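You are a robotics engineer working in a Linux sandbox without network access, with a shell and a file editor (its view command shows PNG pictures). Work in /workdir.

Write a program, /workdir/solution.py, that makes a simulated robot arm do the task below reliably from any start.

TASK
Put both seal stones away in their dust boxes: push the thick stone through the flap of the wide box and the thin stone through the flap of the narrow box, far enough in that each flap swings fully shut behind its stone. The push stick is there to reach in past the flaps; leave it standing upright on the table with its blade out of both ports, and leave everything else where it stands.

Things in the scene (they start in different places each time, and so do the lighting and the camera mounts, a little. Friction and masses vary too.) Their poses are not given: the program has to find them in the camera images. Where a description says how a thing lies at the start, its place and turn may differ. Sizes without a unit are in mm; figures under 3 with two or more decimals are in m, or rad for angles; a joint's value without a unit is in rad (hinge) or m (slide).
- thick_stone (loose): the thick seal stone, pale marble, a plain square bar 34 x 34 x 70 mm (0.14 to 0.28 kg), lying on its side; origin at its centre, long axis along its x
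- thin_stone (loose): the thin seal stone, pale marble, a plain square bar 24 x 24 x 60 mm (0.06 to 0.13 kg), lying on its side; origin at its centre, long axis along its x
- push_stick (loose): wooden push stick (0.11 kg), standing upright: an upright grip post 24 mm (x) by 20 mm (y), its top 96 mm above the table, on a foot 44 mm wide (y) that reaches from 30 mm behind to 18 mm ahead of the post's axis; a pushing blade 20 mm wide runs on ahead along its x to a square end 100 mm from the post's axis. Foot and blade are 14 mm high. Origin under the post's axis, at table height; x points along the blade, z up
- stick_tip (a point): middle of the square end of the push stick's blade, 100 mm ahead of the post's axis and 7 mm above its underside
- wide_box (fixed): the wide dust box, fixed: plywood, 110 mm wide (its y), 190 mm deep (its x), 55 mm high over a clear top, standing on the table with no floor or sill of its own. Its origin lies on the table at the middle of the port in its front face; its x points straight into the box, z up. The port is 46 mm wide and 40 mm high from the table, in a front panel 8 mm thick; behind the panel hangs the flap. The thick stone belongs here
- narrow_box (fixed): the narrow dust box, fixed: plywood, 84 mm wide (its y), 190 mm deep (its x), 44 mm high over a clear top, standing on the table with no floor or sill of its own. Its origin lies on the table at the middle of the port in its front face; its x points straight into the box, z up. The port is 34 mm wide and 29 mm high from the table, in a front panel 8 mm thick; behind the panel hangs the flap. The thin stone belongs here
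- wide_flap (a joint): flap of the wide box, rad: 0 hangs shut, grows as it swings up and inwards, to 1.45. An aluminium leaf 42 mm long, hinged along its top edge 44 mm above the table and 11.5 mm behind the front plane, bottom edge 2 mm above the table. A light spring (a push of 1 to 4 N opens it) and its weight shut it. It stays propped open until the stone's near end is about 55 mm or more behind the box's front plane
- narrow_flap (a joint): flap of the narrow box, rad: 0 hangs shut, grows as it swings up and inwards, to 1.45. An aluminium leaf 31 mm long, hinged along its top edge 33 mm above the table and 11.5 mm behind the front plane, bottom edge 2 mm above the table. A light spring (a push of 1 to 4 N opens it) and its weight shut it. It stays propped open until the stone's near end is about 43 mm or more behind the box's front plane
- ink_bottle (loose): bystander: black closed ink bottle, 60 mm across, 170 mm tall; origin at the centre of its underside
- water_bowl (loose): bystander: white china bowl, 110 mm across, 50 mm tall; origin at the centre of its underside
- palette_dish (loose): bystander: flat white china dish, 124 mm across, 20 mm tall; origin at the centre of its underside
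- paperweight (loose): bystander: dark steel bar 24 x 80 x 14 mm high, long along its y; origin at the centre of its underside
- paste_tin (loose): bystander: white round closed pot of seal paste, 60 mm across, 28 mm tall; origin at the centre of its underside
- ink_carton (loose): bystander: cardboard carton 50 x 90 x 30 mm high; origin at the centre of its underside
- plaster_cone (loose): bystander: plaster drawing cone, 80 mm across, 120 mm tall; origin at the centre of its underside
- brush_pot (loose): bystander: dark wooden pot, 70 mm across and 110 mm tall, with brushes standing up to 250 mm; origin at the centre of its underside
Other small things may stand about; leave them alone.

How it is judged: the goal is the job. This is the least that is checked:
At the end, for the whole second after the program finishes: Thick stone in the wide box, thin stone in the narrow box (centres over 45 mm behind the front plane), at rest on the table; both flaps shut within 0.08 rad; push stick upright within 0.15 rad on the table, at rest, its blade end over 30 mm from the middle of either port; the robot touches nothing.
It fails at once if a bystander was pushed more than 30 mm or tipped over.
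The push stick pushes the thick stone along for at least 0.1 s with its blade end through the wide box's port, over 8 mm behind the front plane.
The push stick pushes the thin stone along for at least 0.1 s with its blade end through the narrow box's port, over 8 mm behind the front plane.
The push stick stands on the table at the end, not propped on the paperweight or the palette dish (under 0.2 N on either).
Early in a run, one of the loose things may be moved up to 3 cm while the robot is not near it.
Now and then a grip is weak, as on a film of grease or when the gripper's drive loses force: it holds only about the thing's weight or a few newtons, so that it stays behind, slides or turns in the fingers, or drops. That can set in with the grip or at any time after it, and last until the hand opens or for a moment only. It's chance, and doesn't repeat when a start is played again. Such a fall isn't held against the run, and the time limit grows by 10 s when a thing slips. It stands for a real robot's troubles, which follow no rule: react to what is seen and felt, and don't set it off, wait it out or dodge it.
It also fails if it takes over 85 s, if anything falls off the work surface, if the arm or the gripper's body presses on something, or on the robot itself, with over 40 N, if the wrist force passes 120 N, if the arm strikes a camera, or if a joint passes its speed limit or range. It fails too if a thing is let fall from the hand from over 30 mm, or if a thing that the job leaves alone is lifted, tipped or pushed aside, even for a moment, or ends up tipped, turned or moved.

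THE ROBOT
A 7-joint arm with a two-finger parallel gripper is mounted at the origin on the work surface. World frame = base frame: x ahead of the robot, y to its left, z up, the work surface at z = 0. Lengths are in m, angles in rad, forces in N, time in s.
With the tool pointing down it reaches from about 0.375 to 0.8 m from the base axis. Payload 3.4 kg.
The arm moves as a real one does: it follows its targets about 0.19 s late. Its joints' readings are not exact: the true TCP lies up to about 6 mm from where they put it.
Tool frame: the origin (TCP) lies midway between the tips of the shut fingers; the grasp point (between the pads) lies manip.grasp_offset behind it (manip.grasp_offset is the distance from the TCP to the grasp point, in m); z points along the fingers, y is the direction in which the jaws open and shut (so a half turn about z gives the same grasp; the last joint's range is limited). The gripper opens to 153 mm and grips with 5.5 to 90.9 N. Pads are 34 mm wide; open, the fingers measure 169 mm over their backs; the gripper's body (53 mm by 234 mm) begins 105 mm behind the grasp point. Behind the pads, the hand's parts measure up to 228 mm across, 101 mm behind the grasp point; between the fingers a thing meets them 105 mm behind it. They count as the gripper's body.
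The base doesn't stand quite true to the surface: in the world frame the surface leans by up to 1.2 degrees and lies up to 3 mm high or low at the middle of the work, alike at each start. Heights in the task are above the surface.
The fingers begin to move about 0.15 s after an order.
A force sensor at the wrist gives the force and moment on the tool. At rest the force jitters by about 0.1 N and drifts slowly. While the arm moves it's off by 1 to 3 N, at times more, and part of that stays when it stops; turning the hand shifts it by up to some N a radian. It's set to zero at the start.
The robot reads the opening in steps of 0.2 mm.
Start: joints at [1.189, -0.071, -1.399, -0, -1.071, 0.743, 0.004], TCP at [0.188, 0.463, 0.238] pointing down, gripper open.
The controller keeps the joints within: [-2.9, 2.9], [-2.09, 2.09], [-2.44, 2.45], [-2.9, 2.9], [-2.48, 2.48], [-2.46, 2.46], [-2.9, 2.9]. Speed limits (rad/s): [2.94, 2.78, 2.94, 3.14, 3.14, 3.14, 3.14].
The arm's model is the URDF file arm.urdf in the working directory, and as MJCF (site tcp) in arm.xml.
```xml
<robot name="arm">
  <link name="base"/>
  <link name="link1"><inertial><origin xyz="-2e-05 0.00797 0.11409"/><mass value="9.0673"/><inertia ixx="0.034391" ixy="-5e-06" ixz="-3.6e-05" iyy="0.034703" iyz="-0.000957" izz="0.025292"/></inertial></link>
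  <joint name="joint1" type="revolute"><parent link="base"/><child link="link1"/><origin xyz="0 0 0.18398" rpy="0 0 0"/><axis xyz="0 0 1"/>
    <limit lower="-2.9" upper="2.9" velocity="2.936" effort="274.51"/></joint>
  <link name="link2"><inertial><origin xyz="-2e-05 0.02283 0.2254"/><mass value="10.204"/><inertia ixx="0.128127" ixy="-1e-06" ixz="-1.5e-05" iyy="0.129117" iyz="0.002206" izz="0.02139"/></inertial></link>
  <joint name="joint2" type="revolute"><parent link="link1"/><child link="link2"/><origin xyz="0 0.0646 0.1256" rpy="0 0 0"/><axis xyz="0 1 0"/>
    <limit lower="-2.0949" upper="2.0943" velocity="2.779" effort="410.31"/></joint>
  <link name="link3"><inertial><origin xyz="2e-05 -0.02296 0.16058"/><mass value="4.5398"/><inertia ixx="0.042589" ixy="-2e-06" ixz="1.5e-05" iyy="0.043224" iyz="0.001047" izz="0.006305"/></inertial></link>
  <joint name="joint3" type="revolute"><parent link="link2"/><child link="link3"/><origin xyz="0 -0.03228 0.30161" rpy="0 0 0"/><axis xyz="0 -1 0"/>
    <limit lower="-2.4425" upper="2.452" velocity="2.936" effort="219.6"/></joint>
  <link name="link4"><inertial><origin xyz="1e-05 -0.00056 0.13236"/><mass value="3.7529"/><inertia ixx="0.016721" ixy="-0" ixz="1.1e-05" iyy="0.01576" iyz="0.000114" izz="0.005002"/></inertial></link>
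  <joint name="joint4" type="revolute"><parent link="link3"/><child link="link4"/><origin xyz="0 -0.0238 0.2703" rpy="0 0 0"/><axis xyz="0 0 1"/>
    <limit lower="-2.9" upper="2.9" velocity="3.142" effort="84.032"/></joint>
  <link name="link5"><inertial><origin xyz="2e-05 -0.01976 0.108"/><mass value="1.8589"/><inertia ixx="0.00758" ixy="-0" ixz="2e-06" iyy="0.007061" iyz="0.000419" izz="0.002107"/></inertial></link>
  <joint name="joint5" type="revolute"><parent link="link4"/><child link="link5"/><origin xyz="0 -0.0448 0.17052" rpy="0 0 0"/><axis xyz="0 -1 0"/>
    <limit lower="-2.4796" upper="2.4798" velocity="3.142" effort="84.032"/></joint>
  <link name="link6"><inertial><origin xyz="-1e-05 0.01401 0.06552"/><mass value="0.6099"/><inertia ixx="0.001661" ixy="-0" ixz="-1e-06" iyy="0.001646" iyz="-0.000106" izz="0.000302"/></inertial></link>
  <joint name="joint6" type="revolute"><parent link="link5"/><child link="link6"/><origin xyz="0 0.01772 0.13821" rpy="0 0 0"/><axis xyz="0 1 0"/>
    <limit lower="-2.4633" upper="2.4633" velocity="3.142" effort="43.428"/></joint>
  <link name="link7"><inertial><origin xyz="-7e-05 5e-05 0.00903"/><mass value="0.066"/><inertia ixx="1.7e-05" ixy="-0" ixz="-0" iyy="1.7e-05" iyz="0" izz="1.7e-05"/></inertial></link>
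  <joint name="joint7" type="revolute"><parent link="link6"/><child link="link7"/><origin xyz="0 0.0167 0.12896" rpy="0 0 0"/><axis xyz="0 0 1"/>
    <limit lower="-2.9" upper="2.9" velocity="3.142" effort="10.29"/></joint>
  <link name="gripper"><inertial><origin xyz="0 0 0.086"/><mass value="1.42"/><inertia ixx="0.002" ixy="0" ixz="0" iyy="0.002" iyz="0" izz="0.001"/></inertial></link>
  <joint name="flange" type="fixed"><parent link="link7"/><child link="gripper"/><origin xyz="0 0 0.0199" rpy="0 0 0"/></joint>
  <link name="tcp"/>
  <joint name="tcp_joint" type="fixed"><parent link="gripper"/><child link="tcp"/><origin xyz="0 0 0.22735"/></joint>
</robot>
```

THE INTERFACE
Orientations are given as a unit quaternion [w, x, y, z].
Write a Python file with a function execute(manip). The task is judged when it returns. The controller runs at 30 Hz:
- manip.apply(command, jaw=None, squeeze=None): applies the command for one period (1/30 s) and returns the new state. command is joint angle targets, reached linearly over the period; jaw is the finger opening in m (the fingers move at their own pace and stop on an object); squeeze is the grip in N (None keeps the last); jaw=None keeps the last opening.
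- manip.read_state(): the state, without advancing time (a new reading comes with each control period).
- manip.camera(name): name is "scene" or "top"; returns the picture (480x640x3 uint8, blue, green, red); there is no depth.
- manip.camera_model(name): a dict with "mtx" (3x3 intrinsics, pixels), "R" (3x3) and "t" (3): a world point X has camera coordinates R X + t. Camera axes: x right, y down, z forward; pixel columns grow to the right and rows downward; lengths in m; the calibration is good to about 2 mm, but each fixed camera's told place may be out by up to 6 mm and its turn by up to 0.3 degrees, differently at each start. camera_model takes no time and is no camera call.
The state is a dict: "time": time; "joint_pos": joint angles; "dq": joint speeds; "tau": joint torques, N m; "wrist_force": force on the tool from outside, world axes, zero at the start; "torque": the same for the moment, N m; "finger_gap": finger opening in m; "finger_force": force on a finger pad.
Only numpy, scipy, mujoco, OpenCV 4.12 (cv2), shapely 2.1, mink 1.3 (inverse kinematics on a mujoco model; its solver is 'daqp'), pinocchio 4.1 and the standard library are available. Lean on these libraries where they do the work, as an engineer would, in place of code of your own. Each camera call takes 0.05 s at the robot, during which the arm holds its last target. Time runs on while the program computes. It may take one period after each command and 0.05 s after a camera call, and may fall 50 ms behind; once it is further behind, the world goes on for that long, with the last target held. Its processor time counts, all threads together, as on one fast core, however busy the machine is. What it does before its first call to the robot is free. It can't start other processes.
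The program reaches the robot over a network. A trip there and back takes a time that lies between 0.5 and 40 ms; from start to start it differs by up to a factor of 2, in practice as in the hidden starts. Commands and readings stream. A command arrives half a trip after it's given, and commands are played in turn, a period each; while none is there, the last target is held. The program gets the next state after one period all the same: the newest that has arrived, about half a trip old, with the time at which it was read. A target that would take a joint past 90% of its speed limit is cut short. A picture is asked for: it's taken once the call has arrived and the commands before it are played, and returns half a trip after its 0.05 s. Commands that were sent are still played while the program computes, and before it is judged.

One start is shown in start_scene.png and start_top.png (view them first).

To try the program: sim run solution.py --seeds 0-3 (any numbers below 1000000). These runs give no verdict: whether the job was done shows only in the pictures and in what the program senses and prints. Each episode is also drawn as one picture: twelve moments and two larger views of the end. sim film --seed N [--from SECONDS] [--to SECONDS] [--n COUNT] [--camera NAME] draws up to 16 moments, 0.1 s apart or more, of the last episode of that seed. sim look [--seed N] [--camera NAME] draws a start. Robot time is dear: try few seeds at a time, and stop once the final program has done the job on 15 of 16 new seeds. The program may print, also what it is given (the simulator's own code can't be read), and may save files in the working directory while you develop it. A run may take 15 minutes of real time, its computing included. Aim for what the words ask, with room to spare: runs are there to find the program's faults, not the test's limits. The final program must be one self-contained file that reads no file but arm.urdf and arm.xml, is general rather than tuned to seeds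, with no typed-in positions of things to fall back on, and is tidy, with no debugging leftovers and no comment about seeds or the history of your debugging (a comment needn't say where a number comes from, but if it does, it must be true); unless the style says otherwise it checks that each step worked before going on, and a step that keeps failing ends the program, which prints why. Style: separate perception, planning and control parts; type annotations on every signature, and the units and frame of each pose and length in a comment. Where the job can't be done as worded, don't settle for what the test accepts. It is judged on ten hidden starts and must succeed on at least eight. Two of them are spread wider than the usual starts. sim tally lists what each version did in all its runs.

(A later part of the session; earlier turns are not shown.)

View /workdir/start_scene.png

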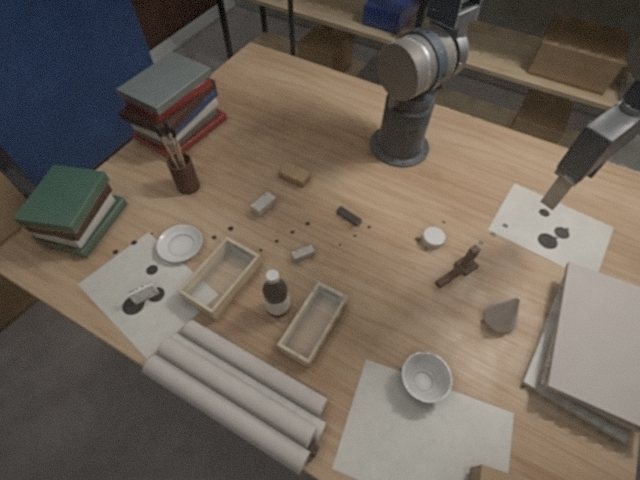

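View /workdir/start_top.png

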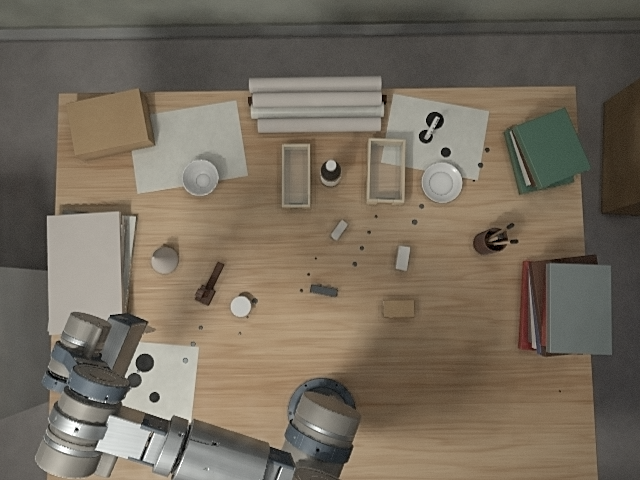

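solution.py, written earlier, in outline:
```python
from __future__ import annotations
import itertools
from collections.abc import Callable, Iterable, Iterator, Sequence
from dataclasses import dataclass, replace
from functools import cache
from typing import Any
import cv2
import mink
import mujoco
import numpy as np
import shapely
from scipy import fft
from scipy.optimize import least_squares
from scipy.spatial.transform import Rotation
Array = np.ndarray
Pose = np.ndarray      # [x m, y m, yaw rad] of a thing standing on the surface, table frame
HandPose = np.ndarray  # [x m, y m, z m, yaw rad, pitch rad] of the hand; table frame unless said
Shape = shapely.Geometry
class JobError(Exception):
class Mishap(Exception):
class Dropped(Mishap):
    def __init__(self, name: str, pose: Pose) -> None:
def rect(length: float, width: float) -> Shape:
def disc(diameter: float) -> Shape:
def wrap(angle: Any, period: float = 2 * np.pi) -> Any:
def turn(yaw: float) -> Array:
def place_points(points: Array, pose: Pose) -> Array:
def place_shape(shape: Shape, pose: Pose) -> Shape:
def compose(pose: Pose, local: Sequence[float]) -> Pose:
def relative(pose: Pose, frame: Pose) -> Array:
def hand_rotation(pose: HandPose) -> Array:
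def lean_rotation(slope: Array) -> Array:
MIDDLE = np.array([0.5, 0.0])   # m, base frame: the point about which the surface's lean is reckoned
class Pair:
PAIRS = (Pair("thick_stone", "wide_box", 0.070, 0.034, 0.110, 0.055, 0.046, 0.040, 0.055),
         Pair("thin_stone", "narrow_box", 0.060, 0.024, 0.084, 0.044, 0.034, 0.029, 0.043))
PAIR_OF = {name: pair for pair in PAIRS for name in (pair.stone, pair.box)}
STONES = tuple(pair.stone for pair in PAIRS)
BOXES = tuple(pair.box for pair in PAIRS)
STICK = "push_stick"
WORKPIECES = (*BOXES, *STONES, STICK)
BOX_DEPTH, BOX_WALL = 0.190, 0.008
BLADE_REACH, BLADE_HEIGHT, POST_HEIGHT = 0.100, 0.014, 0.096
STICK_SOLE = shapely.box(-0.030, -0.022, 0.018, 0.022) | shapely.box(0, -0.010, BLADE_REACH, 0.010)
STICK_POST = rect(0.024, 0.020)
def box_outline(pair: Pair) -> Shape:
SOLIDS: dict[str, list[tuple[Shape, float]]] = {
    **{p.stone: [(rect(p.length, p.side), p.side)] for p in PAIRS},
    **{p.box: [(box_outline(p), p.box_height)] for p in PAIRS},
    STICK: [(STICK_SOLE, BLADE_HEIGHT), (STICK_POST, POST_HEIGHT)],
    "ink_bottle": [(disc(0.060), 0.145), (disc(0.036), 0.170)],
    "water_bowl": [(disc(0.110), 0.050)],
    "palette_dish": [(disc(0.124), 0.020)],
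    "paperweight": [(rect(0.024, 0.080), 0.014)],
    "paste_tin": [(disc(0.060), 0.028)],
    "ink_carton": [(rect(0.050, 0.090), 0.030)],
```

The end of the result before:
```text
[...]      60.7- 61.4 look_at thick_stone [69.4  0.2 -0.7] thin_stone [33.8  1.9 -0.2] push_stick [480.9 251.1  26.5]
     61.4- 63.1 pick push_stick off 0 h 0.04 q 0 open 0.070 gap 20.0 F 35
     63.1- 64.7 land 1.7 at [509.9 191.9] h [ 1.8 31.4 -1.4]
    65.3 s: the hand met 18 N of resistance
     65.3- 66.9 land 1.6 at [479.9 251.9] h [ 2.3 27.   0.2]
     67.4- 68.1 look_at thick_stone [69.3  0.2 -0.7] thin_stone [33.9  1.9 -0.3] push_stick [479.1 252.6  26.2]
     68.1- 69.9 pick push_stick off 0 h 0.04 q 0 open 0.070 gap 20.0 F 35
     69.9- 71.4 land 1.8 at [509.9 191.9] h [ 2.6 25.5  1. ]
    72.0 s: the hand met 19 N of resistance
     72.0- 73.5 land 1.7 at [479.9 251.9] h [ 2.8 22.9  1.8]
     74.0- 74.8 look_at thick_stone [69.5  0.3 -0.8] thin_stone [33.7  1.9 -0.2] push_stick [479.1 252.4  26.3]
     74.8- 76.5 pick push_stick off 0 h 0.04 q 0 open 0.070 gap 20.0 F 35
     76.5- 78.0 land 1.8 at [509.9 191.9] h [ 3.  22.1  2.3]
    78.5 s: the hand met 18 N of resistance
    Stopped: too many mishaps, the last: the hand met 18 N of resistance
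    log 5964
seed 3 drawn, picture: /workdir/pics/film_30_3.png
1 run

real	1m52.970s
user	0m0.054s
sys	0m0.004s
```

```bash
cd /workdir; cat > dev/lg.py <<'E'
import sys,pickle,numpy as np
sys.path.insert(0,'.'); import solution
class U(pickle.Unpickler):
    def find_class(s,m,n): return getattr(solution,n) if n in('Block','Camera') else super().find_class(m,n)
def load(k): return U(open(f'data/log{k}.pkl','rb')).load()
if __name__=='__main__':
    L,_=load(sys.argv[1]); S=np.r_[1,[1e3,1e3,1e3,57.3,57.3]*2,1,1,1,1,1,1,1e3,1]
    for a in sys.argv[2:]:
        t0,t1,n=map(float,a.split(':'))
        for r in L[(L[:,0]>=t0)&(L[:,0]<=t1)][::int(n)]*S: print('%6.2f |%7.1f%7.1f%6.1f%7.1f%5.1f |%7.1f%7.1f%6.1f%7.1f%5.1f |%6.1f%6.1f%6.1f |%6.2f%6.2f%6.2f |%6.1f%5.0f'%tuple(r))
        print()
E
ls -la data/log*; python dev/lg.py 5964 7.5:8.9:2 11.2:13:2 17.6:19.6:3 28.9:36:4 38:39:2 46:47.3:2 57.8:58.8:2
```

View /workdir/pics/film_30_3.png

```text
-rw-r--r-- 1 agent agent 24323283 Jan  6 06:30 data/log5964.pkl
  7.52 |  611.0  -98.9  35.6    1.6  0.0 |  613.0  -97.6  89.9    1.6 -0.2 |   1.4  -1.3  -2.0 | -0.03 -0.06  0.01 |  33.8   35
  7.58 |  611.0  -98.9  23.4    1.6  0.0 |  611.8  -97.4  73.3    1.7 -0.1 |   0.6  -1.7  -2.5 | -0.03 -0.04  0.01 |  33.8   35
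  7.65 |  611.0  -98.9  16.4    1.6  0.0 |  610.0  -97.1  55.3    1.7  0.2 |   0.0  -1.7  -3.2 | -0.01 -0.03  0.01 |  33.8   35
  7.72 |  611.0  -98.9  14.1    1.6  0.0 |  608.1  -96.9  38.8    1.7  0.4 |  -0.1  -2.0  -4.5 | -0.01 -0.01  0.01 |  33.8   35
  7.78 |  611.0  -98.9  14.0    1.6  0.0 |  606.9  -97.1  26.2    1.7  0.6 |  -0.4  -2.0  -4.9 | -0.02  0.01  0.02 |  33.8   35
  7.85 |  611.0  -98.9  14.0    1.6  0.0 |  607.0  -97.5  18.6    1.7  0.6 |  -0.2  -2.0  -4.6 | -0.02  0.01  0.01 |  33.8   35
  7.92 |  611.0  -98.9  14.0    1.6  0.0 |  608.4  -97.9  15.7    1.6  0.4 |  -0.2  -1.6  -3.9 | -0.02 -0.00  0.02 |  33.8   35
  7.98 |  611.0  -98.9  13.6    1.6  0.0 |  610.3  -98.4  15.4    1.6  0.1 |   0.1  -1.5  -3.0 | -0.03 -0.04  0.01 |  33.8   35
  8.05 |  611.0  -98.9  12.8    1.6  0.0 |  611.5  -98.7  15.6    1.6 -0.0 |   0.5  -1.6  -2.5 | -0.03 -0.04  0.01 |  33.8   35
  8.12 |  611.0  -98.9  12.0    1.6  0.0 |  612.0  -98.9  15.6    1.6 -0.1 |   0.2  -1.8  -2.7 | -0.02 -0.01  0.01 |  33.8   35
  8.18 |  611.0  -98.9  11.2    1.6  0.0 |  612.5  -99.0  15.6    1.6 -0.2 |   0.3  -1.9  -2.7 | -0.02 -0.02  0.01 |  33.8   35
  8.25 |  611.0  -98.9  10.4    1.6  0.0 |  612.7  -99.0  15.1    1.6 -0.2 |   0.4  -1.4  -2.9 | -0.03 -0.03  0.01 |  33.8   35
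  8.32 |  611.0  -98.9   9.6    1.6  0.0 |  612.4  -99.0  14.0    1.6 -0.2 |   0.2  -1.8  -2.7 | -0.02 -0.02  0.01 |  33.8   35
  8.38 |  611.0  -98.9   8.8    1.6  0.0 |  611.8  -98.9  12.6    1.6 -0.1 |   0.1  -1.7  -2.6 | -0.02 -0.01  0.01 |  33.8   35
  8.45 |  611.0  -98.9   8.0    1.6  0.0 |  611.3  -98.9  11.2    1.6 -0.0 |   0.1  -1.5  -3.0 | -0.02 -0.00  0.01 |  33.8   35
  8.52 |  611.0  -98.9   7.2    1.6  0.0 |  611.2  -98.8  10.3    1.6 -0.0 |  -0.6  -0.7  13.0 |  0.19  0.77 -0.01 |  33.8   35
  8.58 |  611.0  -98.9   7.1    1.6  0.0 |  611.3  -98.8   6.1    1.6 -0.0 |  -1.9  -0.3  14.5 |  0.28  1.12 -0.02 |  33.8   35
  8.65 |  611.0  -98.9   7.1    1.6  0.0 |  611.3  -98.8   6.1    1.6 -0.0 |  -2.2  -0.4  13.9 |  0.28  1.19 -0.02 |  33.8   35
  8.72 |  611.0  -98.9   7.1    1.6  0.0 |  611.3  -98.8   6.2    1.6 -0.0 |  -2.9  -0.4   9.0 |  0.23  1.08 -0.01 |  33.8   35
  8.78 |  611.0  -98.9   7.1    1.6  0.0 |  611.4  -98.9   6.2    1.6 -0.0 |   0.0  -1.2  -0.5 | -0.02  0.00  0.01 |  37.4    0
  8.85 |  611.0  -98.9   7.1    1.6  0.0 |  611.4  -98.9   6.2    1.6 -0.0 |   0.2  -1.6  -0.4 | -0.01 -0.01  0.01 |  49.2    0

 11.20 |  608.3 -105.8   6.1    1.2  0.0 |  607.6 -106.0  17.6    1.2  0.0 |   0.6  -0.8  -1.0 | -0.01 -0.01  0.01 |  84.0    0
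 11.27 |  608.3 -105.8   6.2    1.2  0.0 |  606.1 -105.7  10.9    1.2  0.2 |  -0.5  -1.4  -2.0 |  0.00  0.04  0.01 |  84.0    0
 11.33 |  608.4 -105.8   6.2    1.2  0.0 |  606.0 -105.6   7.7    1.2  0.2 |  -0.1  -1.3  -1.4 | -0.01  0.04  0.01 |  84.0    0
 11.40 |  608.5 -105.8   6.3    1.2  0.0 |  607.1 -105.7   7.1    1.2  0.1 |   0.3  -1.3  -0.9 | -0.01  0.01  0.01 |  84.0    0
 11.47 |  608.5 -105.8   6.4    1.2  0.0 |  608.2 -105.8   7.4    1.2 -0.0 |  -0.0  -1.3  -0.5 | -0.01  0.00  0.01 |  84.0    0
 11.53 |  608.6 -105.7   6.4    1.2  0.0 |  608.9 -105.9   7.7    1.2 -0.1 |  -0.0  -1.3  -0.3 | -0.01  0.01  0.01 |  80.4    0
 11.60 |  608.7 -105.7   6.5    1.2  0.0 |  609.2 -105.9   7.8    1.2 -0.1 |   0.1  -1.7  -0.5 | -0.01  0.00  0.01 |  68.6    0
 11.67 |  608.7 -105.7   6.6    1.2  0.0 |  609.2 -105.9   7.5    1.2 -0.1 |   0.2  -1.4  -0.5 | -0.02  0.01  0.01 |  54.5    0
 11.73 |  608.8 -105.7   6.7    1.2  0.0 |  609.0 -105.8   7.2    1.2 -0.1 |   0.1  -1.4  -0.6 | -0.01  0.02  0.01 |  39.9    0
 11.80 |  608.9 -105.7   6.7    1.2  0.0 |  609.0 -105.8   7.1    1.2 -0.1 |  -2.2  -1.1   4.6 |  0.13  0.41  0.02 |  34.0   35
 11.87 |  608.9 -105.7   7.0    1.2  0.0 |  609.2 -105.8   7.1    1.2 -0.1 |  -1.0  -1.8   2.4 |  0.03  0.26  0.02 |  34.0   35
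 11.93 |  608.9 -105.7  10.7    1.2  0.0 |  609.2 -105.8   7.1    1.2 -0.1 |  -0.7  -1.5   2.4 |  0.07  0.25  0.02 |  34.0   35
 12.00 |  608.9 -105.7  17.1    1.2  0.0 |  609.3 -105.8   7.1    1.2 -0.1 |   0.2  -1.3  -1.9 |  0.00  0.05  0.02 |  34.0   15
 12.07 |  609.1 -105.5  20.8    1.2  0.0 |  609.1 -105.7   7.6    1.2 -0.0 |   0.6  -1.8  -2.5 | -0.02 -0.07  0.01 |  34.0   13
 12.13 |  611.8 -103.1  21.0    1.3  0.0 |  608.1 -105.6   9.8    1.2  0.1 |   0.1  -1.2  -3.8 |  0.01  0.07  0.02 |  33.8   35
 12.20 |  615.5  -99.7  21.0    1.5  0.0 |  608.1 -105.5  13.8    1.2  0.1 |  -0.8  -1.8  -2.9 | -0.02  0.09  0.01 |  33.8   35
 12.27 |  616.6  -98.7  19.3    1.6  0.0 |  610.2 -104.9  17.9    1.2 -0.0 |  -0.1  -1.9  -1.9 | -0.06  0.01  0.01 |  33.8   35
 12.33 |  616.6  -98.7  13.7    1.6  0.0 |  612.8 -103.2  20.7    1.3 -0.1 |   0.2  -1.9  -2.1 | -0.03  0.03  0.01 |  33.8   35
 12.40 |  616.6  -98.7   9.8    1.6  0.0 |  615.8 -101.2  21.6    1.5 -0.2 |   0.6  -1.3  -1.3 |  0.03 -0.02  0.01 |  33.8   35
 12.47 |  616.7  -98.7   9.5    1.6  0.0 |  617.5  -99.7  19.8    1.6 -0.2 |   0.7  -1.4  -2.0 |  0.03 -0.08  0.01 |  33.8   35
 12.53 |  616.7  -98.7   9.6    1.6  0.0 |  617.2  -98.9  15.8    1.6 -0.1 |   0.5  -1.3  -2.7 |  0.03 -0.04  0.02 |  33.8   35
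 12.60 |  616.8  -98.7   9.7    1.6  0.0 |  616.0  -98.5  11.9    1.6  0.1 |   0.3  -1.3  -3.3 |  0.01  0.01  0.01 |  33.8   35
 12.67 |  616.8  -98.7   8.9    1.6  0.0 |  615.0  -98.4   9.5    1.6  0.2 |  -0.1  -1.4  -3.5 |  0.00  0.03  0.01 |  33.8   35
 12.73 |  616.8  -98.7   9.8    1.6  0.0 |  615.1  -98.4   9.1    1.6  0.2 |  -2.0  -1.3   4.8 |  0.15  0.33  0.03 |  33.8   35
 12.80 |  616.9  -98.7   8.4    1.6  0.0 |  616.0  -98.5   7.7    1.6  0.1 |   0.4  -1.6  -2.9 | -0.01 -0.03  0.01 |  33.8   35
 12.87 |  617.0  -98.7   8.5    1.6  0.0 |  616.3  -98.6   7.7    1.6  0.1 |  -0.1  -1.5  -2.7 |  0.01  0.03  0.01 |  33.8   35
 12.93 |  617.0  -98.7   8.6    1.6  0.0 |  616.4  -98.6   7.8    1.6  0.0 |   0.0  -1.2  -0.7 |  0.02  0.04  0.01 |  34.2    0
 13.00 |  617.1  -98.6   8.7    1.6  0.0 |  616.8  -98.6   8.2    1.6 -0.0 |   0.2  -1.3  -0.4 | -0.00  0.01  0.01 |  42.9    0

 17.60 |  455.6 -349.2  -2.2  -67.0  0.0 |  455.7 -349.3   0.5  -67.0 -0.0 |  -0.7  -2.0  -0.2 | -0.02  0.03  0.01 |  73.9    0
 17.70 |  455.6 -349.2  -3.4  -67.0  0.0 |  455.7 -349.3  -0.7  -67.0 -0.0 |  -0.5  -2.0  -0.2 | -0.02  0.03  0.01 |  73.9    0
 17.80 |  455.6 -349.2  -4.6  -67.0  0.0 |  455.7 -349.2  -1.9  -67.0 -0.0 |  -0.8  -2.1  -0.0 | -0.02  0.03  0.01 |  73.9    0
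 17.90 |  455.6 -349.2  -5.8  -67.0  0.0 |  455.7 -349.2  -3.2  -67.0 -0.0 |  -1.0  -2.4  -0.3 | -0.02  0.03  0.01 |  73.9    0
 18.00 |  455.6 -349.2  -7.0  -67.0  0.0 |  455.6 -349.2  -4.4  -67.0 -0.0 |  -0.6  -2.1  -0.2 | -0.02  0.03  0.01 |  73.9    0
 18.10 |  455.6 -349.2  -8.2  -67.0  0.0 |  455.6 -349.2  -5.6  -67.0 -0.0 |  -1.2  -2.3  -0.2 | -0.02  0.03  0.01 |  73.9    0
 18.20 |  455.6 -349.2   0.8  -67.0  0.0 |  455.7 -349.3  -0.6  -67.0 -0.0 |  -5.5   0.6  20.8 |  1.15  0.41  0.22 |  73.9   10
 18.30 |  455.3 -349.2   6.0  -67.0  0.0 |  455.7 -349.2  -0.6  -67.0  0.0 |  -4.5   0.5  14.5 |  0.97  0.43  0.19 |  73.9    7
 18.40 |  455.4 -349.2   5.8  -67.0  0.0 |  455.7 -349.3   0.3  -67.0 -0.0 |  -0.6  -2.6  -0.6 | -0.04  0.01  0.01 |  73.9    0
 18.50 |  455.5 -349.2   5.7  -67.0  0.0 |  455.3 -348.9   2.8  -67.0  0.0 |  -0.7  -2.2  -0.2 | -0.01  0.04  0.01 |  73.9    0
 18.60 |  455.6 -349.2   5.5  -67.0  0.0 |  455.9 -349.4   4.8  -67.0 -0.1 |  -0.7  -2.1  -0.2 | -0.03  0.02  0.01 |  73.9    0
 18.70 |  455.7 -349.2   5.4  -67.0  0.0 |  455.9 -349.4   5.4  -67.0 -0.1 |  -0.9  -2.0  -0.5 | -0.02  0.03  0.01 |  70.3    0
 18.80 |  455.8 -349.2   5.2  -67.0  0.0 |  455.8 -349.3   5.4  -67.0 -0.0 |  -0.9  -2.0  -0.4 | -0.01  0.03  0.01 |  51.7    0
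 18.90 |  455.9 -349.2   5.0  -67.0  0.0 |  455.8 -349.3   5.4  -67.0 -0.0 |  -0.7  -2.2  -0.3 | -0.02  0.03  0.01 |  30.0    0
 19.00 |  456.0 -349.1   4.9  -67.0  0.0 |  455.7 -349.3   5.4  -67.0 -0.0 |  -0.8  -2.2   0.1 | -0.05  0.06  0.00 |  23.9   35
 19.10 |  456.1 -349.1   7.1  -67.0  0.0 |  455.8 -349.3   5.4  -67.0 -0.0 |  -1.3  -2.0   2.1 |  0.01  0.16  0.01 |  23.9   35
 19.20 |  456.1 -349.1  19.3  -67.0  0.0 |  456.0 -349.3   5.5  -67.0 -0.0 |  -0.5  -2.3  -1.6 | -0.03  0.02  0.00 |  23.9   35
 19.30 |  456.1 -349.1  42.2  -67.0  0.0 |  454.8 -348.2   7.4  -67.0  0.2 |  -0.5  -2.1  -2.4 | -0.02  0.03  0.01 |  23.9   35
 19.40 |  456.1 -349.1  70.4  -67.0  0.0 |  453.6 -347.3  17.8  -67.0  0.4 |  -0.7  -2.8  -3.3 |  0.00  0.06  0.01 |  23.9   35
 19.50 |  456.1 -349.1  95.9  -67.0  0.0 |  454.6 -348.0  39.1  -67.0  0.3 |  -0.5  -2.8  -2.8 | -0.01  0.03  0.01 |  23.9   35
 19.60 |  456.1 -349.1 112.0  -67.0  0.0 |  457.1 -349.8  66.9  -67.0 -0.1 |  -0.6  -2.4  -0.6 | -0.03  0.03  0.02 |  23.9   35

 28.93 |  467.4 -102.9  50.6    1.6  0.0 |  463.1  -96.2  55.7    4.8 -0.0 |   0.3  -2.1  -1.5 | -0.08  0.04 -0.00 |  20.0   35
 29.06 |  467.4 -102.9  43.1    1.6  0.0 |  466.4 -101.6  54.3    2.5 -0.1 |   0.7  -1.7  -0.8 | -0.05  0.04  0.00 |  20.0   35
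 29.19 |  467.5 -102.7  43.8    1.6  0.0 |  467.0 -102.0  47.7    1.9  0.0 |   0.3  -1.2  -1.8 | -0.02  0.03  0.01 |  20.0   35
 29.32 |  467.6 -102.6  43.0    1.6  0.0 |  465.7 -101.7  43.8    1.7  0.2 |  -4.9  -2.4  19.4 |  0.00  1.26  0.06 |  20.0   35
 29.46 |  467.4 -102.9  44.0    1.6  0.0 |  466.7 -101.9  43.9    1.7  0.1 |  -0.9  -1.0   4.6 |  0.13  0.48  0.03 |  20.0   35
 29.59 |  475.2 -102.6  44.0    1.6  0.0 |  467.1 -102.2  44.0    1.6  0.1 |  -0.6  -1.1   1.5 |  0.09  0.34  0.02 |  20.0   35
 29.73 |  480.5 -102.5  44.0    1.6  0.0 |  471.3 -103.0  44.0    1.5 -0.0 |  -0.2  -1.2  -0.7 | -0.01  0.14  0.01 |  20.0   35
 29.86 |  483.8 -102.4  44.0    1.6  0.0 |  477.7 -103.0  44.1    1.5 -0.1 |   0.6  -1.5  -1.3 | -0.02  0.05  0.01 |  20.0   35
 29.99 |  486.7 -102.3  44.0    1.6  0.0 |  481.8 -102.6  44.0    1.6 -0.0 |  -0.1  -1.3  -0.9 | -0.00  0.18  0.00 |  20.0   35
 30.12 |  489.7 -102.2  44.0    1.6  0.0 |  484.5 -102.2  43.9    1.6  0.0 |  -0.1  -1.6  -1.0 | -0.02  0.21  0.01 |  20.0   35
 30.26 |  492.6 -102.2  44.0    1.6  0.0 |  487.5 -102.1  44.0    1.6  0.0 |  -0.4  -1.4  -1.1 | -0.02  0.21  0.01 |  20.0   35
 30.39 |  496.3 -102.1  44.0    1.6  0.0 |  490.7 -102.0  44.2    1.6 -0.0 |  -0.1  -1.6  -1.6 | -0.02  0.21  0.01 |  20.0   35
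 30.52 |  502.4 -101.9  44.0    1.6  0.0 |  493.9 -101.9  44.2    1.6  0.0 |  -0.4  -1.4  -1.7 | -0.01  0.23  0.01 |  20.0   35
 30.66 |  510.4 -101.7  44.0    1.6  0.0 |  498.0 -101.8  44.1    1.6  0.1 |  -2.5  -1.9  -0.5 | -0.07  0.75  0.00 |  20.0   35
 30.79 |  518.4 -101.4  44.0    1.6  0.0 |  504.5 -101.7  44.0    1.6  0.1 |  -3.2  -1.1  -0.6 | -0.02  1.00  0.03 |  20.0   35
 30.93 |  526.4 -101.2  44.0    1.6  0.0 |  513.2 -101.5  44.0    1.6  0.0 |  -1.6  -1.5  -1.6 | -0.03  0.71  0.02 |  20.0   35
 31.06 |  534.4 -101.0  44.0    1.6  0.0 |  521.8 -101.3  44.2    1.6 -0.0 |  -0.6  -1.7  -1.4 | -0.03  0.53  0.01 |  20.0   35
 31.19 |  542.4 -100.8  44.0    1.6  0.0 |  529.7 -101.1  44.3    1.6 -0.0 |  -1.2  -1.0  -1.4 | -0.02  0.44  0.01 |  20.0   35
 31.32 |  550.4 -100.5  44.0    1.6  0.0 |  537.6 -100.9  44.3    1.6 -0.0 |  -0.5  -1.8  -1.4 | -0.02  0.38  0.01 |  20.0   35
 31.46 |  558.4 -100.3  44.0    1.6  0.0 |  545.6 -100.7  44.3    1.6 -0.0 |  -0.3  -1.3  -1.4 | -0.02  0.32  0.01 |  20.0   35
 31.59 |  566.4 -100.1  44.0    1.6  0.0 |  553.4 -100.5  44.3    1.6 -0.0 |  -0.3  -1.4  -1.2 | -0.02  0.32  0.01 |  20.0   35
 31.73 |  574.4  -99.9  44.0    1.6  0.0 |  561.3 -100.2  44.2    1.6 -0.0 |   0.0  -1.4  -1.3 | -0.01  0.33  0.01 |  20.0   35
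 31.86 |  582.4  -99.7  44.0    1.6  0.0 |  569.3 -100.0  44.2    1.6 -0.0 |  -0.3  -1.3  -1.8 | -0.02  0.33  0.01 |  20.0   35
 31.99 |  590.4  -99.4  44.0    1.6  0.0 |  577.3  -99.8  44.2    1.6 -0.0 |  -0.5  -1.4  -1.4 | -0.00  0.31  0.01 |  20.0   35
 32.12 |  598.4  -99.2  44.0    1.6  0.0 |  585.3  -99.6  44.2    1.6 -0.0 |  -0.5  -1.9  -1.2 | -0.02  0.32  0.01 |  20.0   35
 32.26 |  606.4  -99.0  44.0    1.6  0.0 |  593.2  -99.3  44.2    1.6  0.0 |  -0.3  -1.4  -1.7 | -0.01  0.32  0.01 |  20.0   35
 32.39 |  613.6  -98.8  44.0    1.6  0.0 |  601.2  -99.1  44.2    1.6  0.0 |  -0.9  -1.7  -1.7 | -0.02  0.32  0.01 |  20.0   35
 32.52 |  618.1  -98.7  44.0    1.6  0.0 |  609.1  -98.9  44.2    1.6 -0.0 |  -0.6  -1.9  -1.6 | -0.02  0.30  0.01 |  20.0   35
 32.66 |  621.3  -98.6  44.0    1.6  0.0 |  615.1  -98.7  44.1    1.6 -0.0 |  -0.1  -1.5  -2.0 | -0.01  0.31  0.01 |  20.0   35
 32.79 |  624.2  -98.5  44.0    1.6  0.0 |  618.8  -98.6  44.1    1.6  0.0 |  -0.4  -1.2  -1.7 | -0.01  0.32  0.01 |  20.0   35
 32.92 |  625.4  -98.4  44.4    1.6  0.0 |  621.9  -98.5  44.1    1.6  0.0 |  -0.2  -1.5  -2.1 | -0.01  0.34  0.01 |  20.0   35
 33.06 |  625.6  -98.2  45.2    1.6  0.0 |  624.5  -98.4  44.3    1.6 -0.0 |   0.1  -1.2  -2.2 | -0.01  0.30  0.01 |  20.0   35
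 33.19 |  625.7  -98.1  45.9    1.6  0.0 |  625.2  -98.4  44.9    1.6  0.0 |  -0.3  -1.6  -2.7 | -0.08  0.27 -0.01 |  20.0   35
 33.33 |  625.9  -97.9  46.7    1.6  0.0 |  625.5  -98.2  45.6    1.6 -0.0 |   0.2  -1.4  -2.5 | -0.05  0.25  0.00 |  20.0   35
 33.46 |  626.1  -97.8  47.5    1.6  0.0 |  626.0  -98.0  46.4    1.6 -0.0 |   0.1  -1.7  -2.7 | -0.06  0.25 -0.01 |  20.0   35
 33.59 |  626.2  -97.6  48.3    1.6  0.0 |  626.4  -97.9  47.2    1.6 -0.0 |   0.3  -1.5  -2.7 | -0.05  0.23 -0.00 |  20.0   35
 33.73 |  626.3  -97.5  48.8    1.6  0.0 |  626.4  -97.7  47.8    1.6 -0.0 |   0.5  -1.4  -2.7 | -0.04  0.18  0.00 |  20.0   35
 33.86 |  626.1  -97.8  47.5    1.6  0.0 |  626.4  -97.5  48.4    1.6  0.0 |   0.3  -1.2  -2.4 | -0.04  0.21 -0.00 |  20.0   35
 33.99 |  625.0  -98.5  44.0    1.6  0.0 |  626.4  -97.5  48.5    1.6  0.0 |   0.3  -1.3  -2.5 | -0.04  0.17  0.00 |  20.0   35
 34.12 |  621.6  -98.6  44.0    1.6  0.0 |  625.8  -97.5  46.9    1.6  0.0 |   0.6  -1.9  -1.8 | -0.01  0.15  0.01 |  20.0   35
 34.26 |  616.4  -98.7  44.0    1.6  0.0 |  623.5  -97.8  44.2    1.6  0.0 |   1.1  -1.2  -3.0 |  0.02  0.06  0.02 |  20.0   35
 34.39 |  609.4  -98.9  44.0    1.6  0.0 |  619.4  -98.3  43.9    1.6  0.0 |   0.5  -1.6  -2.4 |  0.00  0.08  0.01 |  20.0   35
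 34.52 |  600.9  -99.1  44.0    1.6  0.0 |  613.8  -98.8  44.4    1.6 -0.0 |   1.3  -1.1  -2.2 | -0.01  0.08  0.01 |  20.0   35
 34.66 |  591.3  -99.4  44.0    1.6  0.0 |  606.2  -99.1  44.4    1.6 -0.0 |   1.2  -1.4  -2.5 | -0.00  0.10  0.01 |  20.0   35
 34.79 |  581.0  -99.7  44.0    1.6  0.0 |  597.0  -99.4  44.3    1.6  0.0 |   0.0  -1.2  -2.1 | -0.01  0.23  0.00 |  20.0   35
 34.92 |  570.5 -100.0  44.0    1.6  0.0 |  587.2  -99.7  44.3    1.6  0.0 |   0.3  -1.3  -1.6 | -0.02  0.24  0.01 |  20.0   35
 35.06 |  560.5 -100.3  44.0    1.6  0.0 |  577.0  -99.9  44.3    1.6  0.0 |  -0.3  -0.9  -1.5 | -0.01  0.23  0.01 |  20.0   35
 35.19 |  551.3 -100.5  44.0    1.6  0.0 |  567.1 -100.2  44.4    1.6 -0.0 |  -0.1  -1.7  -1.4 | -0.01  0.12  0.01 |  20.0   35
 35.33 |  543.5 -100.7  44.0    1.6  0.0 |  557.6 -100.4  44.4    1.6 -0.0 |   0.3  -1.4  -0.9 | -0.01  0.07  0.01 |  20.0   35
 35.46 |  537.4 -100.9  44.0    1.6  0.0 |  548.9 -100.6  44.3    1.6 -0.0 |   0.1  -1.1  -1.5 | -0.01  0.08  0.01 |  20.0   35
 35.59 |  533.1 -101.0  44.0    1.6  0.0 |  541.7 -100.8  44.3    1.6 -0.0 |   0.5  -1.4  -1.2 | -0.01  0.07  0.01 |  20.0   35
 35.73 |  530.6 -101.1  44.0    1.6  0.0 |  536.3 -100.9  44.3    1.6 -0.0 |   0.7  -1.5  -0.9 | -0.01  0.08  0.01 |  20.0   35
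 35.86 |  529.5 -101.1  44.0    1.6  0.0 |  532.7 -101.0  44.2    1.6 -0.0 |   0.5  -1.6  -1.6 | -0.01  0.08  0.01 |  20.0   35
 35.99 |  529.4 -101.1  44.0    1.6  0.0 |  530.7 -101.1  44.2    1.6 -0.0 |   0.3  -1.4  -1.2 | -0.00  0.07  0.01 |  20.0   35

 38.02 |  457.9  199.3  44.5   -7.9  0.0 |  457.8  197.7  48.1   -7.9  0.0 |   0.6  -1.8  -1.0 | -0.01  0.04  0.01 |  20.0   35
 38.09 |  457.9  199.4  44.6   -7.9  0.0 |  456.9  197.2  45.4   -8.0  0.1 |   0.1  -2.2   2.2 | -0.11 -0.04  0.00 |  20.0   35
 38.16 |  457.9  199.4  46.4   -7.9  0.0 |  457.2  197.3  45.2   -8.0  0.1 |  -2.4  -1.6   9.5 |  0.16  0.94  0.04 |  20.0   35
 38.23 |  458.0  199.4  46.7   -7.9  0.0 |  457.5  197.6  45.3   -8.0  0.1 |   0.0  -2.8   3.7 | -0.24  0.21  0.03 |  20.0   35
 38.29 |  458.0  199.5  47.2   -7.9  0.0 |  457.5  197.7  45.4   -8.0  0.1 |  -0.2  -2.1   0.6 | -0.05  0.19  0.02 |  20.0   35
 38.36 |  458.1  199.6  47.7   -7.9  0.0 |  457.6  198.0  45.6   -8.0  0.0 |   0.1  -1.8  -1.1 | -0.03  0.07  0.01 |  20.0   35
 38.42 |  458.1  199.7  48.2   -7.9  0.0 |  458.1  198.5  46.1   -8.0 -0.0 |   0.2  -1.8  -1.3 | -0.02  0.08  0.01 |  20.0   35
 38.49 |  458.2  199.8  48.8   -7.9  0.0 |  458.5  199.0  46.8   -8.0 -0.1 |   0.4  -1.7  -1.1 | -0.01  0.05  0.01 |  20.0   35
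 38.56 |  458.2  199.9  49.3   -7.9  0.0 |  458.5  199.3  47.4   -7.9 -0.0 |   0.5  -2.1  -1.1 | -0.01  0.07  0.02 |  20.0   35
 38.62 |  458.3  200.0  49.8   -7.9  0.0 |  458.4  199.5  48.0   -7.9 -0.0 |   0.1  -1.7  -0.9 | -0.01  0.07  0.01 |  20.0   35
 38.69 |  458.3  200.0  50.3   -7.9  0.0 |  458.4  199.6  48.5   -7.9 -0.0 |   0.4  -1.6  -0.9 | -0.01  0.07  0.01 |  20.0   35
 38.76 |  458.4  200.1  50.8   -7.9  0.0 |  458.3  199.7  48.9   -7.9  0.0 |   0.5  -1.8  -1.2 | -0.01  0.06  0.01 |  20.0   35
 38.83 |  458.4  200.2  51.3   -7.9  0.0 |  458.3  199.8  49.5   -7.9  0.0 |   0.3  -1.7  -1.1 | -0.02  0.07  0.01 |  20.0   35
 38.89 |  458.5  200.3  51.9   -7.9  0.0 |  458.3  199.9  50.1   -7.9  0.0 |   0.1  -1.9  -1.0 | -0.01  0.07  0.01 |  20.0   35
 38.96 |  458.5  200.4  52.6   -7.9  0.0 |  458.4  200.0  50.8   -7.9 -0.0 |  -0.0  -1.2  -1.2 | -0.01  0.07  0.01 |  20.0   35

 46.01 |  457.4  199.4  41.4   -7.9  0.0 |  457.4  199.5  44.2   -7.9 -0.0 |   0.2  -1.8   0.3 | -0.05  0.15  0.02 |  20.0   35
 46.08 |  457.4  199.4  44.7   -7.9  0.0 |  457.6  199.5  44.1   -7.9 -0.0 |  -0.3  -3.8   8.6 | -0.53  0.34  0.05 |  20.0   35
 46.14 |  457.3  199.2  44.2   -7.9  0.0 |  457.8  199.6  43.9   -7.9 -0.0 |  -1.3  -4.7  15.8 | -0.64  0.80  0.10 |  20.0   35
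 46.21 |  457.3  199.2  44.0   -7.9  0.0 |  457.8  199.7  44.0   -7.9 -0.0 |  -2.3  -1.9   9.7 |  0.03  0.96  0.04 |  20.0   35
 46.27 |  461.2  198.6  44.0   -7.9  0.0 |  457.9  199.8  44.1   -7.9 -0.0 |  -1.4  -1.7   6.0 |  0.06  0.67  0.03 |  20.0   35
 46.34 |  465.2  198.1  44.0   -7.9  0.0 |  458.0  199.8  44.1   -7.9 -0.0 |  -1.2  -1.4   3.2 |  0.07  0.47  0.02 |  20.0   35
 46.41 |  468.9  197.6  44.0   -7.9  0.0 |  458.8  199.8  44.2   -7.8 -0.0 |  -0.5  -1.4   0.1 |  0.03  0.23  0.02 |  20.0   35
 46.48 |  471.8  197.2  44.0   -7.9  0.0 |  461.0  199.4  44.2   -7.8 -0.0 |  -0.0  -1.8  -0.7 |  0.01  0.16  0.01 |  20.0   35
 46.54 |  474.1  196.8  44.0   -7.9  0.0 |  464.4  198.8  44.2   -7.8 -0.0 |   0.1  -1.7  -1.9 | -0.01  0.07  0.01 |  20.0   35
 46.61 |  468.9  197.6  44.0   -7.9  0.0 |  468.0  198.2  44.2   -7.9 -0.0 |   0.7  -1.6  -1.2 | -0.01  0.04  0.01 |  20.0   35
 46.67 |  457.3  199.2  44.0   -7.9  0.0 |  471.1  197.6  44.2   -7.9 -0.1 |   1.3  -1.8  -1.3 | -0.04 -0.02  0.01 |  20.0   35
 46.74 |  457.3  199.3  44.5   -7.9  0.0 |  471.7  197.5  44.3   -8.0 -0.1 |   1.8  -1.4  -0.6 | -0.01 -0.11  0.02 |  20.0   35
 46.81 |  457.4  199.3  45.0   -7.9  0.0 |  468.1  197.8  44.4   -8.0 -0.0 |   1.2  -1.3  -0.6 | -0.00 -0.02  0.01 |  20.0   35
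 46.88 |  457.4  199.4  45.5   -7.9  0.0 |  462.3  198.0  44.2   -8.0  0.1 |  -0.3  -1.4  -0.8 | -0.01  0.13  0.01 |  20.0   35
 46.94 |  457.5  199.5  46.1   -7.9  0.0 |  458.3  198.3  44.2   -7.9  0.1 |  -0.4  -1.4  -1.3 | -0.01  0.15  0.00 |  20.0   35
 47.01 |  457.5  199.6  46.6   -7.9  0.0 |  456.9  198.8  44.7   -7.8  0.1 |  -0.4  -1.4  -1.3 | -0.02  0.13  0.01 |  20.0   35
 47.08 |  457.6  199.7  47.1   -7.9  0.0 |  457.1  199.3  45.5   -7.9  0.0 |   0.3  -1.5  -1.0 |  0.00  0.06  0.01 |  20.0   35
 47.14 |  457.5  199.6  46.3   -7.9  0.0 |  457.5  199.6  46.2   -7.9 -0.0 |   0.7  -1.7  -1.1 | -0.02  0.06  0.01 |  20.0   35
 47.21 |  457.3  199.2  44.2   -7.9  0.0 |  458.1  199.9  46.9   -7.9 -0.1 |   0.7  -1.6  -1.3 | -0.01  0.06  0.01 |  20.0   35
 47.27 |  457.3  199.2  44.5   -7.9  0.0 |  458.3  200.0  47.1   -7.9 -0.1 |   0.7  -1.5  -1.2 | -0.01  0.04  0.01 |  20.0   35

 57.81 |  556.0  185.8  45.8   -7.9  0.0 |  557.9  184.3  44.0   -7.9  0.2 |  -0.9  -1.8  -1.4 | -0.01  0.22  0.01 |  20.0   35
 57.88 |  556.0  185.9  46.4   -7.9  0.0 |  554.9  184.9  44.3   -7.8  0.2 |  -0.6  -1.6  -1.5 | -0.01  0.18  0.01 |  20.0   35
 57.94 |  556.1  186.0  46.9   -7.9  0.0 |  555.0  185.6  45.2   -7.8  0.1 |   0.3  -1.5  -0.9 |  0.00  0.09  0.01 |  20.0   35
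 58.01 |  556.1  186.1  47.3   -7.9  0.0 |  556.0  186.1  46.2   -7.9 -0.0 |   0.6  -1.6  -1.4 | -0.01  0.06  0.01 |  20.0   35
 58.08 |  556.4  185.8  46.0   -7.9  0.0 |  556.8  186.4  47.2   -7.9 -0.1 |   0.4  -1.7  -1.3 | -0.01  0.05  0.01 |  20.0   35
 58.14 |  555.4  185.6  44.0   -7.9  0.0 |  557.3  186.5  47.7   -7.9 -0.1 |   0.3  -1.5  -0.6 | -0.01  0.05  0.01 |  20.0   35
 58.21 |  551.0  186.2  44.0   -7.9  0.0 |  557.2  186.5  47.5   -7.9 -0.1 |   0.3  -1.2  -0.9 | -0.01  0.07  0.01 |  20.0   35
 58.27 |  544.9  187.0  44.0   -7.9  0.0 |  556.8  186.4  46.7   -7.9 -0.1 |   0.4  -1.5  -0.4 | -0.01  0.03  0.01 |  20.0   35
 58.34 |  537.8  188.0  44.0   -7.9  0.0 |  555.3  186.2  45.3   -8.0 -0.1 |   1.5  -2.1  -1.1 | -0.01 -0.04  0.01 |  20.0   35
 58.41 |  530.4  189.0  44.0   -7.9  0.0 |  551.1  186.2  44.1   -8.0  0.0 |   0.8  -1.6  -1.6 | -0.04 -0.01  0.01 |  20.0   35
 58.48 |  523.7  190.0  44.0   -7.9  0.0 |  545.2  186.7  43.5   -8.0  0.1 |   0.8  -1.4  -1.3 | -0.02  0.02  0.00 |  20.0   35
 58.54 |  518.4  190.7  44.0   -7.9  0.0 |  538.3  187.6  43.5   -7.9  0.1 |   0.5  -1.5  -1.1 | -0.02  0.05  0.01 |  20.0   35
 58.61 |  515.0  191.2  44.0   -7.9  0.0 |  531.4  188.6  43.8   -7.9  0.1 |   0.5  -1.9  -1.1 | -0.00  0.08  0.01 |  20.0   35
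 58.67 |  513.4  191.4  44.0   -7.9  0.0 |  525.1  189.7  44.2   -7.9  0.1 |   0.3  -1.3  -1.3 |  0.00  0.11  0.01 |  20.0   35
 58.74 |  513.2  191.4  44.0   -7.9  0.0 |  520.1  190.6  44.4   -7.8  0.0 |  -0.4  -1.3  -1.8 | -0.00  0.13  0.01 |  20.0   35
```

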